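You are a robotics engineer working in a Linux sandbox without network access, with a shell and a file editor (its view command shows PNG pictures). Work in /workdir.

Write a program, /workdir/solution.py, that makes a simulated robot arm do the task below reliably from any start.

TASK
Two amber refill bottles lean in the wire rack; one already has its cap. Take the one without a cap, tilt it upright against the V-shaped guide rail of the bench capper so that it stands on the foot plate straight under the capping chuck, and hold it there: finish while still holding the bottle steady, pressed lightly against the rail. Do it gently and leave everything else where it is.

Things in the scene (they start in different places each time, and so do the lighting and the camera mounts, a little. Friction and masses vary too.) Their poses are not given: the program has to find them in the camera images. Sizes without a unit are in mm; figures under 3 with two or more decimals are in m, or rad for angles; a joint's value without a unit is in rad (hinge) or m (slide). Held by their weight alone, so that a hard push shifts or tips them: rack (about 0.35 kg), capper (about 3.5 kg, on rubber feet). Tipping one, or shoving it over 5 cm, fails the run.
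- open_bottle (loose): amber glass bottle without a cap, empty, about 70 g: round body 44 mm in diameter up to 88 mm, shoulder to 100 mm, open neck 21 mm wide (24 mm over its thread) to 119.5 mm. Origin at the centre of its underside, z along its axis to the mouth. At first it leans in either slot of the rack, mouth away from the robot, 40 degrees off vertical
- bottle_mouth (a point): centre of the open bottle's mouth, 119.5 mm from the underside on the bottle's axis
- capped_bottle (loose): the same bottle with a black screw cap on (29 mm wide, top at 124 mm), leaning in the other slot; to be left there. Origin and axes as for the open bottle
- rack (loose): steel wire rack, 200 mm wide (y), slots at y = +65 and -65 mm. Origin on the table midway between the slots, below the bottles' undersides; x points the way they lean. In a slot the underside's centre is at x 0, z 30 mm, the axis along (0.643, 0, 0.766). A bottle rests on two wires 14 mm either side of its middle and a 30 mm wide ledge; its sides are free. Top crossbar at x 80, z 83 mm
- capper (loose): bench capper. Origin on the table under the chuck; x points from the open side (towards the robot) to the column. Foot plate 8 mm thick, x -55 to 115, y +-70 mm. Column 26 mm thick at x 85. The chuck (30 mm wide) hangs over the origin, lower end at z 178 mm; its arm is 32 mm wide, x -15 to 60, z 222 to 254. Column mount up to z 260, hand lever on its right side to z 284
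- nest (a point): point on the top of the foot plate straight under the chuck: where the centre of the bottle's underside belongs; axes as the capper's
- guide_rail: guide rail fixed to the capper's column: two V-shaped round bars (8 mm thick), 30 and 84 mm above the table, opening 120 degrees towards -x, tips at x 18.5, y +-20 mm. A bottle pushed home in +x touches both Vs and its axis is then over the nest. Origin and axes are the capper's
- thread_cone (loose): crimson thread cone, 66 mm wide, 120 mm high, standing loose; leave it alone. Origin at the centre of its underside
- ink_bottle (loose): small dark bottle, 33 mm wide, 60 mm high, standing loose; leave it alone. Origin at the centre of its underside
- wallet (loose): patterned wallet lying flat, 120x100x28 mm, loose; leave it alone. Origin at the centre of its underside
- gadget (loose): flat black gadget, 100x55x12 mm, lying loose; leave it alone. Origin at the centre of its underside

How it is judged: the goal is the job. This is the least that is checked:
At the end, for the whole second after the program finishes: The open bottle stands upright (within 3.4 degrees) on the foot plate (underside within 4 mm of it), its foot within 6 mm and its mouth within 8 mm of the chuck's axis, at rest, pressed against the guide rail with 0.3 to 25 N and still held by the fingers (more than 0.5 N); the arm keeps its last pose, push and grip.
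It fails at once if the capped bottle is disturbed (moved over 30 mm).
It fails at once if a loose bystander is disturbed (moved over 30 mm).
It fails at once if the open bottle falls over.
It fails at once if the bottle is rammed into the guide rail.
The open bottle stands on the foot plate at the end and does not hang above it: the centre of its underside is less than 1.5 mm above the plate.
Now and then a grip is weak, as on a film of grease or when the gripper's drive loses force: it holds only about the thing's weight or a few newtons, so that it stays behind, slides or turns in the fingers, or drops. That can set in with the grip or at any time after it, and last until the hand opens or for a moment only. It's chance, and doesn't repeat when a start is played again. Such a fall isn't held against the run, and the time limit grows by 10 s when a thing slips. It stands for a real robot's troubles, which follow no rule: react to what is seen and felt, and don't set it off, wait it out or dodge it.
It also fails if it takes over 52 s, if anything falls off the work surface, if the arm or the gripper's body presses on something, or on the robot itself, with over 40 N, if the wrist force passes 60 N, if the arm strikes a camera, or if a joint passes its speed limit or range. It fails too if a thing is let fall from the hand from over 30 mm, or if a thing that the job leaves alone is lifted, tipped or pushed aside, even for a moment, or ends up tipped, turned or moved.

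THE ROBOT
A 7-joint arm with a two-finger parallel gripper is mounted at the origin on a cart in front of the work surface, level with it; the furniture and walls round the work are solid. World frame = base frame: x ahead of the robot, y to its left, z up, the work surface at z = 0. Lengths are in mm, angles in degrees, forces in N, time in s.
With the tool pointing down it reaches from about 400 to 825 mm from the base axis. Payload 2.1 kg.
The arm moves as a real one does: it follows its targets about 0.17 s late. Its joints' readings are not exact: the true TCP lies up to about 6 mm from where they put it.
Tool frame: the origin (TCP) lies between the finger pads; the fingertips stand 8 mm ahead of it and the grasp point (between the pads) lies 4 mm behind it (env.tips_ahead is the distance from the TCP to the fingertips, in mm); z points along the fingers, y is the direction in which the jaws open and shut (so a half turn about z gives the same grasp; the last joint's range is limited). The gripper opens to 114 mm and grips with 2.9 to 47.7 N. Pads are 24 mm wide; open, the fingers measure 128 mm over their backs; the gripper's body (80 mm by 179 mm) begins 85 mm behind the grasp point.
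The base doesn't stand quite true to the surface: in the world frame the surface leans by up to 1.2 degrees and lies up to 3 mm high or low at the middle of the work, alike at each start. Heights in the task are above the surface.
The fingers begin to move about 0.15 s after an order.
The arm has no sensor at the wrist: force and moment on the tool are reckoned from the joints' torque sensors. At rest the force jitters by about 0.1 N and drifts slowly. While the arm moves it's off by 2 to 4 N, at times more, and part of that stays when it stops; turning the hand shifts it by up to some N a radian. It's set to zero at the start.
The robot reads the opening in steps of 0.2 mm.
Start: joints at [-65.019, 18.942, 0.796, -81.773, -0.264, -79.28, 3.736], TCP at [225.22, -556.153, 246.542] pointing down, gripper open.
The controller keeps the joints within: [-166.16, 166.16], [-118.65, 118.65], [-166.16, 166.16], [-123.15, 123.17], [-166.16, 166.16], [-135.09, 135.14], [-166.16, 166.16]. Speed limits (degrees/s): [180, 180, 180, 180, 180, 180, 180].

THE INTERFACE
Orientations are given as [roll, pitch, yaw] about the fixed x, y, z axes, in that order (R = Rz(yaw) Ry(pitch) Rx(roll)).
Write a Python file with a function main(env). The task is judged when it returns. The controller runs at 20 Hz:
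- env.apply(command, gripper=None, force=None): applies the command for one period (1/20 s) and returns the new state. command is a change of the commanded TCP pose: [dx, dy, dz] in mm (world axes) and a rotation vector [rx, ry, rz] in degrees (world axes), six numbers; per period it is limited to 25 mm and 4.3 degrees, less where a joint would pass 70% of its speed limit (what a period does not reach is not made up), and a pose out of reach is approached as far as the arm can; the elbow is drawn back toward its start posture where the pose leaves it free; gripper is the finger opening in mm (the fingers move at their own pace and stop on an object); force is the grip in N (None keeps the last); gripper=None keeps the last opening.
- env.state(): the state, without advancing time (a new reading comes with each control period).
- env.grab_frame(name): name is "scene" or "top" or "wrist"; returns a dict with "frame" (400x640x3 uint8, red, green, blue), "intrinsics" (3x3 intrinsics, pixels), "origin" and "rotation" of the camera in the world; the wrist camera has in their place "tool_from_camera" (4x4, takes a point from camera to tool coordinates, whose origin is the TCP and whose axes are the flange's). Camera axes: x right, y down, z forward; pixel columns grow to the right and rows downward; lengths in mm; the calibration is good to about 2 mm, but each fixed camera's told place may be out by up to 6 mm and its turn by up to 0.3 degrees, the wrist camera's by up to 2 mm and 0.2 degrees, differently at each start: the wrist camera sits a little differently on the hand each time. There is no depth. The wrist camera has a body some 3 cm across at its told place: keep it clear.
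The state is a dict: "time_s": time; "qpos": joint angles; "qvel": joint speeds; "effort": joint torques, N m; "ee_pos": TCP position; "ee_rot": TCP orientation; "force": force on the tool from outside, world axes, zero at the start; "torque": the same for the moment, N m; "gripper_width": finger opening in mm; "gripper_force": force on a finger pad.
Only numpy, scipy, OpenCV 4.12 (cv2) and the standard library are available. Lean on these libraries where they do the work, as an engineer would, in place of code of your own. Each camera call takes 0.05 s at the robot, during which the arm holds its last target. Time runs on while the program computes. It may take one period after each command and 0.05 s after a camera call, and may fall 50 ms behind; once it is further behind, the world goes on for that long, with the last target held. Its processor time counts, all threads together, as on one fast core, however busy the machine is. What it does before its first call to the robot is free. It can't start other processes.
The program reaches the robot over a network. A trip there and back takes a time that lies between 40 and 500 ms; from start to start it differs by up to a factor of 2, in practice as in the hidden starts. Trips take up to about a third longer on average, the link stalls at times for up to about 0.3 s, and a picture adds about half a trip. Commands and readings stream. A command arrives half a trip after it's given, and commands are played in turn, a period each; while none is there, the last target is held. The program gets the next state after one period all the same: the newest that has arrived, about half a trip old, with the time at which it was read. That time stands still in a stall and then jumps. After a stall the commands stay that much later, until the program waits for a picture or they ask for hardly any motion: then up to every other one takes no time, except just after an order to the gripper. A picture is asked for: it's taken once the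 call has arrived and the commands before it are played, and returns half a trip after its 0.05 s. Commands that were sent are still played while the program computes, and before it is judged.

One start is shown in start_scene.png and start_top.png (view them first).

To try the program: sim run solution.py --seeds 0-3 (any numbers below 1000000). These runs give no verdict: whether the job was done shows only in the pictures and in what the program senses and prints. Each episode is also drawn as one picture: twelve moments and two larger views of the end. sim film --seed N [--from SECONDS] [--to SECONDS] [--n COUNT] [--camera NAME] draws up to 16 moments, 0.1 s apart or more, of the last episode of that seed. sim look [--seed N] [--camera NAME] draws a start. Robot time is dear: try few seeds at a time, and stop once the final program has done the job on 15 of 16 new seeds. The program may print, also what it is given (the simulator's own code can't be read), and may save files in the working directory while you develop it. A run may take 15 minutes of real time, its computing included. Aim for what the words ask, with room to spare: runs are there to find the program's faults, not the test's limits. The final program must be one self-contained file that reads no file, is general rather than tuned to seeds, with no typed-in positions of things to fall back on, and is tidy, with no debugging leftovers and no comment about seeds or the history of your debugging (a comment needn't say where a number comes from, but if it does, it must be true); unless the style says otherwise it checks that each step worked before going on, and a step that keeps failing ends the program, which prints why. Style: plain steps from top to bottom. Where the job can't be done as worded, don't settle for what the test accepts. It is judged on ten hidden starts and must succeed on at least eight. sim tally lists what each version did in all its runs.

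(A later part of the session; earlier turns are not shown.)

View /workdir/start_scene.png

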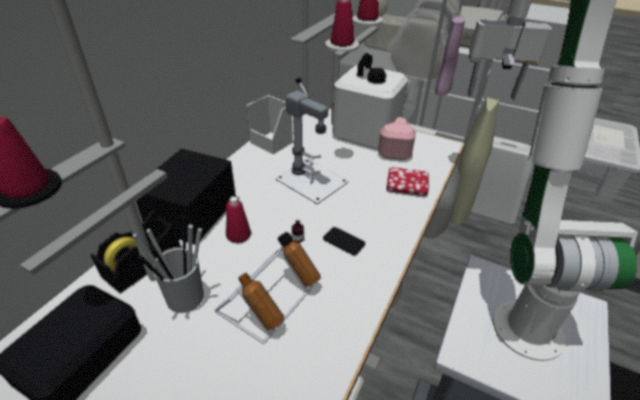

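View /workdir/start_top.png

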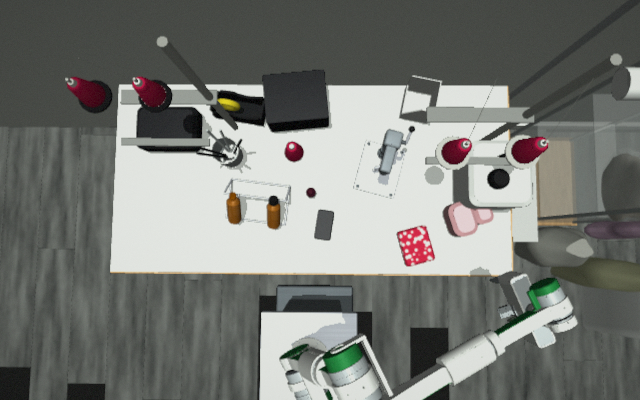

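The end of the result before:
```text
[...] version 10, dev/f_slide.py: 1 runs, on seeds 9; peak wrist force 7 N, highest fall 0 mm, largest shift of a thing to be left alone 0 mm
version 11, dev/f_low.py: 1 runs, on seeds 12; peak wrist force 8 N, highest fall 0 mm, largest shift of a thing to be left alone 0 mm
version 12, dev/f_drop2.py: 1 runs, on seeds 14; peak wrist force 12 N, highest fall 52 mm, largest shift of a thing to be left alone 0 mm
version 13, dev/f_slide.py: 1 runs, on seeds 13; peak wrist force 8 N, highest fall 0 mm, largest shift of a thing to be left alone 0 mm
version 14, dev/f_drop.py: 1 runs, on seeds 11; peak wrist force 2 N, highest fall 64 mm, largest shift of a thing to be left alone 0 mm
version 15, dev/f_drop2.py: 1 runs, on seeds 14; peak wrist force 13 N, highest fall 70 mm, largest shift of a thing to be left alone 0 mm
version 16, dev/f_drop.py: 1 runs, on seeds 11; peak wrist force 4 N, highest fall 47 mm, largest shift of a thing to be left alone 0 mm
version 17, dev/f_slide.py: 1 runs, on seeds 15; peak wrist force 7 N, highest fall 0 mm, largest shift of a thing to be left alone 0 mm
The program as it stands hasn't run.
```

```bash
cd /workdir && python3 - <<'EOF'
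s=open('solution.py').read()
def rep(a,b):
    global s
    assert s.count(a)==1,a
    s=s.replace(a,b)
rep("(height, radius): body, neck and thread.","(height, radius): body, neck, thread and shoulder.")
rep("""    change = np.full(5, 1.0)
""","""    # The solver sizes its first step by the starting values, so these are not zero.
    change = np.full(5, 1.0)
""")
rep("""foot plate; the last millimetres are done by force. Lengths are in mm, angles in degrees, forces
in N. Poses are 4x4 matrices in the world frame unless a name or comment says otherwise.
""","""foot plate; the last millimetres are done by force. The grip is checked after every move; if it
has slipped, the bottle is put down (or looked for) and taken afresh. Lengths are in mm, angles in
degrees, forces in N. Poses are 4x4 matrices in the world frame unless a comment says otherwise.
""")
open('solution.py','w').write(s)
EOF
python3 -c "import ast;ast.parse(open('solution.py').read())"; awk 'length>120' solution.py
python3 - <<'EOF'
import inspect, scipy.optimize._lsq.trf as t
src=inspect.getsource(t.trf_no_bounds)
i=src.index('Delta = ');print(src[i-5:i+120])
EOF
for s in 200 201 202 203; do (sim run solution.py --seeds $s > /tmp/v$s.log 2>&1 &) ; done; sleep 5; while pgrep -f "sim run" >/dev/null; do sleep 3; done; tail -n 20 /tmp/v20[0-3].log
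```

```text

    Delta = norm(x0 * scale_inv)
    if Delta == 0:
        Delta = 1.0

    if tr_solver == 'lsmr':
        reg_term = 0
  
==> /tmp/v200.log <==

==> /tmp/v201.log <==

==> /tmp/v202.log <==

==> /tmp/v203.log <==
```

```bash
cd /workdir && sleep 60; ps aux | grep -i sim | head; tail -n 20 /tmp/v20[0-3].log
```

```text
agent     3241  0.0  0.0   4320  2800 ?        S    07:41   0:00 grep -i sim
==> /tmp/v200.log <==

==> /tmp/v201.log <==

==> /tmp/v202.log <==

==> /tmp/v203.log <==
```

```bash
cd /workdir && while pgrep -f "sim.pyc run" >/dev/null; do sleep 3; done; tail -n 20 /tmp/v20[0-3].log
```

```text
==> /tmp/v200.log <==
seed 200: ran (24.43 s, 0.12 s of it while the program computed)
  peaks (forces smoothed over 0.04 s; joint_speed as a share of its limit): {'wrist_N': 6.45, 'joint_speed': 0.53}
  printed:
    Done, holding the bottle against the rail: foot at x 0.4, y 0.0, z -0.8 mm from the nest, tilt 0.1 degrees, 6.0 N on the rail, 3.8 N on the plate.
seed 200 drawn, picture: /workdir/pics/film_27_200.png
1 run

==> /tmp/v201.log <==
seed 201: ran (24.8 s, 0.08 s of it while the program computed)
  peaks (forces smoothed over 0.04 s; joint_speed as a share of its limit): {'wrist_N': 5.92, 'joint_speed': 0.59}
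  printed:
    Done, holding the bottle against the rail: foot at x 0.6, y -0.1, z -1.3 mm from the nest, tilt 0.2 degrees, 4.7 N on the rail, 4.3 N on the plate.
seed 201 drawn, picture: /workdir/pics/film_25_201.png
1 run

==> /tmp/v202.log <==
seed 202: ran (23.69 s, 0.07 s of it while the program computed)
  peaks (forces smoothed over 0.04 s; joint_speed as a share of its limit): {'wrist_N': 7.17, 'joint_speed': 0.48}
  printed:
    Done, holding the bottle against the rail: foot at x 0.5, y -0.4, z -1.1 mm from the nest, tilt 0.2 degrees, 6.6 N on the rail, 3.9 N on the plate.
seed 202 drawn, picture: /workdir/pics/film_26_202.png
1 run

==> /tmp/v203.log <==
seed 203: ran (25.54 s, 0.23 s of it while the program computed)
  peaks (forces smoothed over 0.04 s; joint_speed as a share of its limit): {'wrist_N': 11.79, 'joint_speed': 0.47}
  printed:
    Done, holding the bottle against the rail: foot at x -1.0, y -0.6, z 0.3 mm from the nest, tilt 0.3 degrees, 7.9 N on the rail, 9.7 N on the plate.
seed 203 drawn, picture: /workdir/pics/film_28_203.png
1 run
```

View /workdir/pics/film_28_203.png

```bash
cd /workdir && sim tally | tail -n 3
```

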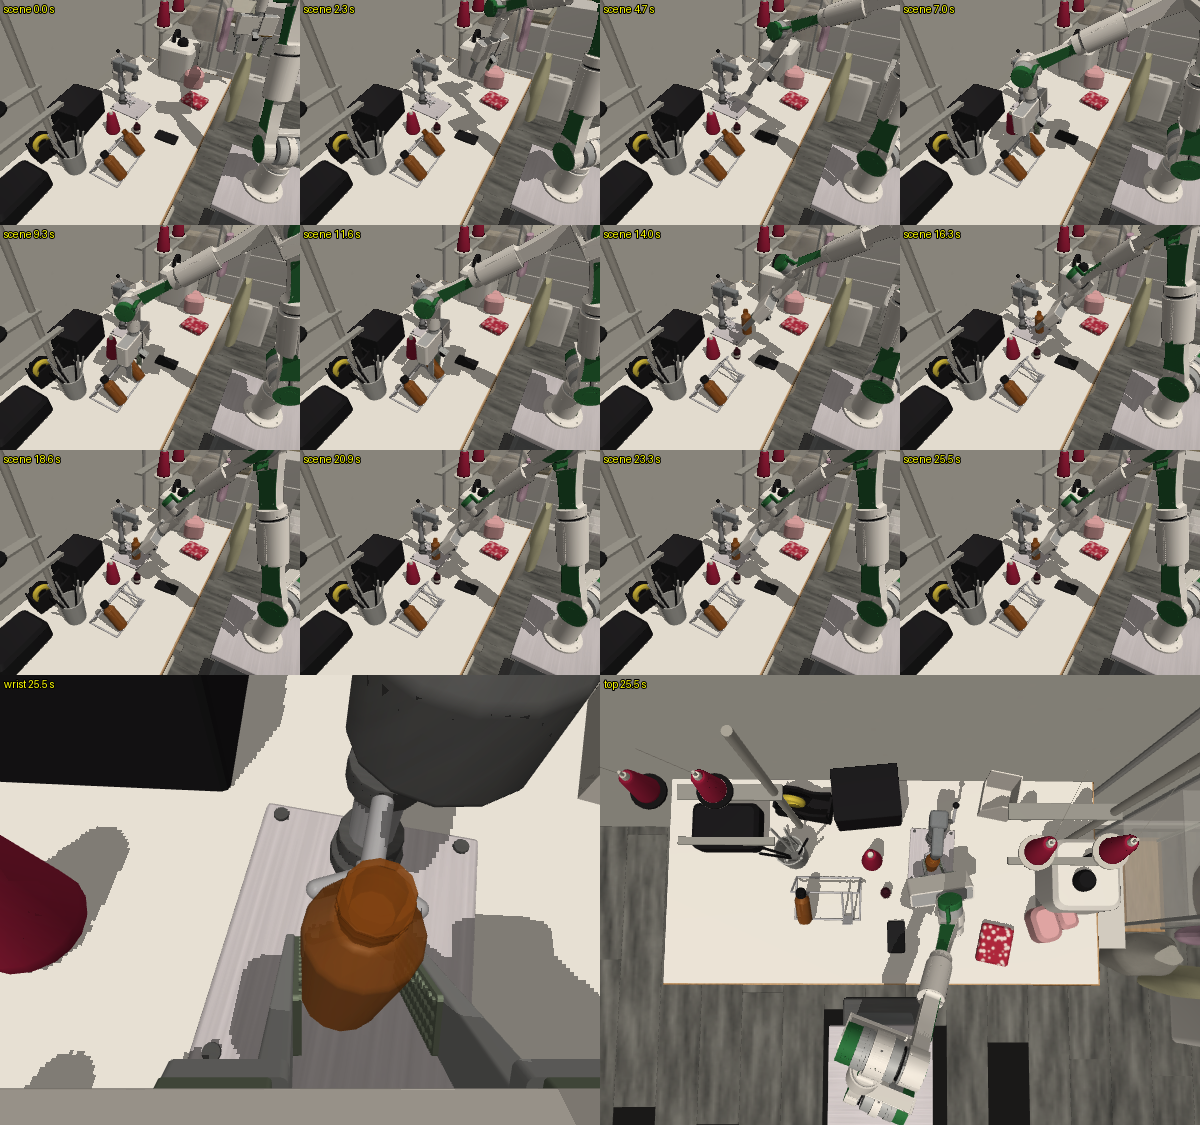

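```text
version 16, dev/f_drop.py: 1 runs, on seeds 11; peak wrist force 4 N, highest fall 47 mm, largest shift of a thing to be left alone 0 mm
version 17, dev/f_slide.py: 1 runs, on seeds 15; peak wrist force 7 N, highest fall 0 mm, largest shift of a thing to be left alone 0 mm
version 18, solution.py as it stands: 4 runs, on seeds 200-203; peak wrist force 12 N, highest fall 0 mm, largest shift of a thing to be left alone 0 mm
```

```bash
cd /workdir && cat dev/rec.py; cat dev/trace.py; cat solution.py dev/rec.py > dev/try.py; sim run dev/try.py --seeds 203; ls -t data | head -3
```

```text


_main = main
def main(env):
    import pickle, time, traceback
    np.set_printoptions(precision=2, suppress=True)
    log, frames, saved = [], [], [49]
    def save():
        name = "data/r_%d.pkl" % (int(frames[0][2]["origin"][0] * 1000) % 100000)
        print("log", round(env.state()["time_s"], 1), name, [round(f[3]["time_s"], 1) for f in frames])
        pickle.dump((log, frames), open(name, "wb"))
    class Proxy:
        tips_ahead = env.tips_ahead
        def state(self): return env.state()
        def apply(self, c, **k):
            k = _fault(env.state(), log, k) if "_fault" in globals() else k
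            s = env.apply(c, **k); log.append((np.array(c), k, s))
            if s["time_s"] > saved[0]: saved[0] += 10; save()
            return s
        def grab_frame(self, n):
            f = env.grab_frame(n); frames.append((len(log), n, f, env.state())); return f
    try:
        _main(Proxy())
    except Exception:
        print(traceback.format_exc())
    finally:
        save()
from dev.u import *
import sys
log,fr=pickle.load(open(sys.argv[1],'rb'));t0,t1,st=float(sys.argv[2]),float(sys.argv[3]),int(sys.argv[4])
cum=np.zeros(3);p0=None;np.set_printoptions(precision=2)
for i,(c,k,s) in enumerate(log):
    if t0<=s['time_s']<=t1:
        if p0 is None:p0=s['ee_pos']
        cum+=c[:3]
        if i%st==0 or k: print(f"{s['time_s']:.2f}",cum.round(1),(s['ee_pos']-p0).round(1),'F',s['force'].round(1),'w',round(s['gripper_width'],1),round(s['gripper_force'],1),s['qpos'].round(0) if len(sys.argv)>5 else '',k or '')
seed 203: ran (23.48 s, 0.05 s of it while the program computed)
  peaks (forces smoothed over 0.04 s; joint_speed as a share of its limit): {'wrist_N': 7.44, 'joint_speed': 0.47}
  printed:
    Done, holding the bottle against the rail: foot at x -1.1, y -0.6, z 0.4 mm from the nest, tilt 0.1 degrees, 5.8 N on the rail, 6.3 N on the plate.
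    log 22.1 data/r_87337.pkl [0.1, 0.2, 4.2, 8.0, 9.6, 10.4, 11.7, 14.8, 16.5, 18.3, 21.4, 21.6, 21.7, 21.8, 21.9, 22.0, 22.1]
seed 203 drawn, picture: /workdir/pics/film_29_203.png
1 run
r_87337.pkl
r_96311.pkl
r_93719.pkl
```

```bash
cd /workdir && python3 -m dev.trace data/r_87337.pkl 17.8 23 1; cat dev/u.py; cat dev/fr.py
```

```text
17.82 [0. 0. 0.] [0. 0. 0.] F [ 3.5 -1.5 -0.7] w 43.7 18.0  
17.88 [0. 0. 0.] [ 0.1  0.  -0. ] F [ 3.4 -1.4 -0.9] w 43.7 18.0  
17.93 [0. 0. 0.] [ 0.2 -0.  -0. ] F [ 3.  -1.3 -0.8] w 43.7 18.0  
17.98 [0. 0. 0.] [ 0.3  0.  -0.1] F [ 3.  -1.2 -0.5] w 43.7 18.0  
18.34 [0. 0. 0.] [ 0.5 -0.1 -0.2] F [ 3.  -0.5 -0.9] w 43.7 18.0  
18.39 [0. 0. 0.] [ 0.5 -0.1 -0.2] F [ 2.9 -0.7 -0.9] w 43.7 18.0  
18.44 [0. 0. 0.] [ 0.5 -0.1 -0.2] F [ 3.1 -0.6 -0.7] w 43.7 18.0  
18.49 [0. 0. 0.] [ 0.5 -0.1 -0.2] F [ 3.1 -0.4 -0.8] w 43.7 18.0  
18.54 [0. 0. 0.] [ 0.6 -0.1 -0.2] F [ 3.2 -0.7 -1. ] w 43.7 18.0  
18.59 [ 0.1 -0.  -0.1] [ 0.6 -0.1 -0.2] F [ 3.  -0.6 -0.8] w 43.7 18.0  
18.64 [ 0.2 -0.  -0.2] [ 0.6 -0.1 -0.2] F [ 3.1 -0.6 -0.9] w 43.7 18.0  
18.69 [ 0.2 -0.  -0.2] [ 0.7 -0.2 -0.3] F [ 3.1 -0.6 -0.7] w 43.7 18.0  
18.74 [ 0.3 -0.  -0.3] [ 0.7 -0.2 -0.3] F [ 3.  -0.6 -0.8] w 43.7 18.0  
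18.79 [ 0.4 -0.  -0.4] [ 0.8 -0.2 -0.3] F [ 3.3 -0.8 -0.8] w 43.7 18.0  
18.84 [ 0.5 -0.  -0.5] [ 0.9 -0.2 -0.3] F [ 2.9 -0.7 -0.7] w 43.7 18.0  
18.89 [ 0.6 -0.  -0.5] [ 0.9 -0.2 -0.3] F [ 2.9 -0.7 -0.7] w 43.7 18.0  
18.94 [ 0.6 -0.  -0.6] [ 1.  -0.2 -0.3] F [ 3.  -0.4 -0.5] w 43.7 18.0  
18.99 [ 0.7 -0.1 -0.7] [ 1.  -0.2 -0.3] F [ 2.7 -0.6 -0.6] w 43.7 18.0  
19.04 [ 0.8 -0.1 -0.8] [ 1.1 -0.2 -0.3] F [ 2.7 -0.6 -1. ] w 43.7 18.0  
19.09 [ 0.9 -0.1 -0.8] [ 1.2 -0.2 -0.3] F [ 2.5 -0.8 -0.9] w 43.7 18.0  
19.14 [ 0.9 -0.1 -0.9] [ 1.3 -0.2 -0.3] F [ 2.6 -0.8 -0.8] w 43.7 18.0  
19.19 [ 1.  -0.1 -1. ] [ 1.3 -0.2 -0.3] F [ 2.7 -1.  -0.7] w 43.7 18.0  
19.24 [ 1.1 -0.1 -1.1] [ 1.4 -0.2 -0.3] F [ 2.2 -1.1 -1. ] w 43.7 18.0  
19.29 [ 1.1 -0.1 -1.1] [ 1.5 -0.2 -0.3] F [ 2.6 -1.1 -0.7] w 43.7 18.0  
19.34 [ 1.2 -0.1 -1.2] [ 1.5 -0.2 -0.3] F [ 2.7 -0.9 -0.8] w 43.7 18.0  
19.39 [ 1.3 -0.1 -1.3] [ 1.6 -0.2 -0.3] F [ 2.9 -1.1 -0.9] w 43.7 18.0  
19.44 [ 1.4 -0.1 -1.4] [ 1.7 -0.2 -0.3] F [ 2.9 -1.1 -0.9] w 43.7 18.0  
19.49 [ 1.4 -0.1 -1.5] [ 1.7 -0.3 -0.4] F [ 3.2 -1.3 -0.8] w 43.7 18.0  
19.54 [ 1.5 -0.1 -1.5] [ 1.8 -0.2 -0.6] F [ 3.5 -1.7 -0.7] w 43.7 18.0  
19.59 [ 1.6 -0.1 -1.6] [ 1.8 -0.2 -0.8] F [ 3.5 -1.4 -0.7] w 43.7 18.0  
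19.64 [ 1.7 -0.1 -1.7] [ 1.8 -0.2 -1. ] F [ 3.4 -1.3 -1. ] w 43.7 18.0  
19.69 [ 1.8 -0.1 -1.8] [ 1.8 -0.2 -1.2] F [ 2.9 -1.4 -0.5] w 43.7 18.0  
19.74 [ 1.8 -0.1 -1.8] [ 1.9 -0.2 -1.4] F [ 2.9 -1.5 -0.3] w 43.7 18.0  
19.79 [ 1.9 -0.1 -1.9] [ 1.9 -0.2 -1.6] F [ 3.5 -1.3 -0.3] w 43.7 18.0  
19.84 [ 2.  -0.2 -2. ] [ 2.  -0.1 -1.7] F [ 3.3 -1.4 -0.5] w 43.7 18.0  
19.89 [ 2.1 -0.2 -2. ] [ 2.  -0.2 -1.9] F [ 3.4 -1.2 -0.4] w 43.7 18.0  
19.94 [ 2.1 -0.2 -2.1] [ 2.  -0.1 -2. ] F [ 3.5 -1.4 -0.1] w 43.7 18.0  
19.99 [ 2.2 -0.2 -2.1] [ 2.1 -0.1 -2.1] F [ 3.2 -1.7 -0.2] w 43.7 18.0  
20.04 [ 2.3 -0.2 -2.2] [ 2.1 -0.1 -2.2] F [ 3.  -1.8 -0.4] w 43.7 18.0  
20.09 [ 2.4 -0.2 -2.3] [ 2.2 -0.1 -2.3] F [ 3.2 -1.8 -0.2] w 43.7 18.0  
20.14 [ 2.5 -0.2 -2.3] [ 2.2 -0.1 -2.4] F [ 3.3 -1.8 -0.1] w 43.7 18.0  
20.19 [ 2.5 -0.2 -2.4] [ 2.2 -0.1 -2.5] F [ 3.4 -1.4 -0.1] w 43.7 18.0  
20.24 [ 2.6 -0.2 -2.4] [ 2.3 -0.1 -2.6] F [ 3.2 -1.6  0.1] w 43.7 18.0  
20.29 [ 2.7 -0.2 -2.5] [ 2.3 -0.1 -2.7] F [ 3.1 -1.5 -0.1] w 43.7 18.0  
20.34 [ 2.8 -0.2 -2.5] [ 2.4 -0.1 -2.8] F [ 3.  -1.4  0.1] w 43.7 18.0  
20.39 [ 2.9 -0.2 -2.6] [ 2.4 -0.1 -2.9] F [ 3.1 -1.2  0.2] w 43.7 18.0  
20.44 [ 2.9 -0.2 -2.6] [ 2.4 -0.2 -3. ] F [ 3.  -1.3 -0.2] w 43.7 18.0  
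20.49 [ 3.  -0.2 -2.7] [ 2.4 -0.2 -3. ] F [ 2.9 -1.4  0.1] w 43.7 18.0  
20.54 [ 3.1 -0.2 -2.7] [ 2.5 -0.2 -3.1] F [ 2.6 -1.5  0.2] w 43.7 18.0  
20.59 [ 3.2 -0.2 -2.8] [ 2.5 -0.2 -3.2] F [ 3.  -1.4 -0.1] w 43.7 18.0  
20.64 [ 3.3 -0.3 -2.8] [ 2.5 -0.3 -3.3] F [ 3.  -1.5  0.1] w 43.7 18.0  
20.69 [ 3.3 -0.3 -2.9] [ 2.6 -0.3 -3.4] F [ 2.8 -1.5 -0.2] w 43.7 18.0  
20.74 [ 3.4 -0.3 -3. ] [ 2.6 -0.4 -3.5] F [ 3.  -1.5 -0. ] w 43.7 18.0  
20.79 [ 3.5 -0.3 -3. ] [ 2.7 -0.5 -3.5] F [ 2.5 -1.3  0.2] w 43.7 18.0  
20.84 [ 3.6 -0.3 -3.1] [ 2.7 -0.5 -3.6] F [ 2.2 -1.2  0.6] w 43.7 18.0  
20.89 [ 3.6 -0.3 -3.1] [ 2.8 -0.5 -3.6] F [ 2.  -1.5  1.1] w 43.7 18.0  
20.94 [ 3.7 -0.3 -3.1] [ 2.8 -0.5 -3.6] F [ 1.9 -1.4  1.3] w 43.7 18.0  
20.99 [ 3.7 -0.3 -3.2] [ 2.9 -0.6 -3.6] F [ 1.6 -1.1  1.7] w 43.7 18.0  
21.04 [ 3.8 -0.3 -3.2] [ 2.9 -0.6 -3.6] F [ 1.5 -1.1  1.5] w 43.7 18.0  
21.09 [ 3.8 -0.3 -3.2] [ 2.9 -0.7 -3.6] F [ 1.3 -1.1  1.9] w 43.7 18.0  
21.14 [ 3.9 -0.3 -3.2] [ 2.9 -0.7 -3.6] F [ 0.5 -1.1  2.2] w 43.7 18.0  
21.19 [ 3.9 -0.3 -3.2] [ 3.  -0.7 -3.6] F [ 0.2 -0.9  2.7] w 43.7 18.0  
21.24 [ 4.  -0.3 -3.2] [ 3.  -0.7 -3.6] F [-0.3 -0.6  3.2] w 43.7 18.0  
21.29 [ 4.  -0.3 -3.2] [ 3.  -0.7 -3.6] F [-0.7 -0.4  3.4] w 43.7 18.0  
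21.34 [ 4.  -0.3 -3.2] [ 3.  -0.7 -3.6] F [-1.4 -0.1  3.9] w 43.7 18.0  
import numpy as np, cv2, pickle
from scipy.spatial.transform import Rotation as Rot
np.set_printoptions(precision=3,suppress=True,linewidth=160)
def RR(e): return Rot.from_euler('xyz',e,degrees=True).as_matrix()
from dev.u import *
import sys
log,fr=pickle.load(open(sys.argv[1],'rb'))
im=[]
for i in map(int,sys.argv[2:]):
    a=fr[i][2]['frame'][:,:,::-1].copy();cv2.putText(a,f"{i} {fr[i][1]} {fr[i][3]['time_s']:.1f}",(5,20),0,.6,(0,255,255),2);im.append(a)
if len(im)%2: im.append(im[0]*0)
cv2.imwrite('m.png',np.vstack([np.hstack(im[i:i+2]) for i in range(0,len(im),2)]))
```

```bash
cd /workdir && ls -lt data/r_*.pkl | head -30; cat > dev/seat.py <<'EOF'
from dev.u import *
import sys,glob,os
W,H=420,260
ims=[]
for f in sys.argv[1:]:
    log,fr=pickle.load(open(f,'rb'))
    C=np.array([c for c,k,s in log]);n=np.linalg.norm(C[:,:3],axis=1)
    # last creep
    i=len(log)-1
    while i>0 and not (n[i]>0.3): i-=1
    j=i
    while j<len(log)-1 and n[j]>1e-9: j+=1
    while j<len(log)-1 and n[j]<1e-9: j+=1
    seg=log[max(j-5,0):]
    if len(seg)<20: continue
    d=C[j:,:2].sum(0); 
    if np.linalg.norm(d)<.5: continue
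    d/=np.linalg.norm(d)
    F=np.array([s['force'] for c,k,s in seg]);F=F-F[:5].mean(0)
    P=np.array([s['ee_pos'] for c,k,s in seg]);P=P-P[0]
    cm=np.cumsum([c[:3] for c,k,s in seg],0)
    t=np.array([s['time_s'] for c,k,s in seg]);t-=t[0]
    im=np.full((H,W,3),255,np.uint8)
    for v in range(-2,11,2): cv2.line(im,(0,int(H-40-v*20)),(W,int(H-40-v*20)),(225,225,225) if v else (150,150,150),1)
    def pl(y,col,th): cv2.polylines(im,[np.c_[t*65,H-40-y*20].astype(np.int32)],False,col,th)
    pl(-F[:,:2]@d,(0,0,255),2);pl(F[:,2],(255,0,0),2);pl(P[:,:2]@d,(120,120,255),1);pl(-P[:,2],(255,150,100),1)
    pl(cm[:,:2]@d,(0,140,255),1);pl(-cm[:,2],(0,160,0),1)
    cv2.putText(im,os.path.basename(f),(5,15),0,.5,(0,0,0),1);ims.append(im)
while len(ims)%3: ims.append(ims[0]*0+255)
cv2.imwrite('m.png',np.vstack([np.hstack(ims[i:i+3]) for i in range(0,len(ims),3)]))
EOF
python3 -m dev.seat $(ls -t data/r_*.pkl | head -18)
```

View /workdir/m.png

```text
-rw-r--r-- 1 agent agent 13313859 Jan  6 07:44 data/r_87337.pkl
-rw-r--r-- 1 agent agent 25205912 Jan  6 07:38 data/r_96311.pkl
-rw-r--r-- 1 agent agent 17471524 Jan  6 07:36 data/r_93719.pkl
-rw-r--r-- 1 agent agent 20544019 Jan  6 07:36 data/r_92547.pkl
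-rw-r--r-- 1 agent agent 14995582 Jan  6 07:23 data/r_16541.pkl
-rw-r--r-- 1 agent agent 16496288 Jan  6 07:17 data/r_97322.pkl
-rw-r--r-- 1 agent agent 13318768 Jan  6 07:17 data/r_90346.pkl
-rw-r--r-- 1 agent agent 16485361 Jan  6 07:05 data/r_5342.pkl
-rw-r--r-- 1 agent agent  8678816 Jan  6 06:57 data/r_91628.pkl
-rw-r--r-- 1 agent agent  8738282 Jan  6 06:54 data/r_17515.pkl
-rw-r--r-- 1 agent agent 10284519 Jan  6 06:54 data/r_18385.pkl
-rw-r--r-- 1 agent agent  8713993 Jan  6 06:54 data/r_516.pkl
-rw-r--r-- 1 agent agent  8711565 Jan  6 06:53 data/r_92738.pkl
-rw-r--r-- 1 agent agent  8749208 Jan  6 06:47 data/r_2396.pkl
-rw-r--r-- 1 agent agent  8747994 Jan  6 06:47 data/r_17657.pkl
-rw-r--r-- 1 agent agent 10343407 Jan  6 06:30 data/r_16188.pkl
-rw-r--r-- 1 agent agent 10317904 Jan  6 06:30 data/r_16402.pkl
```

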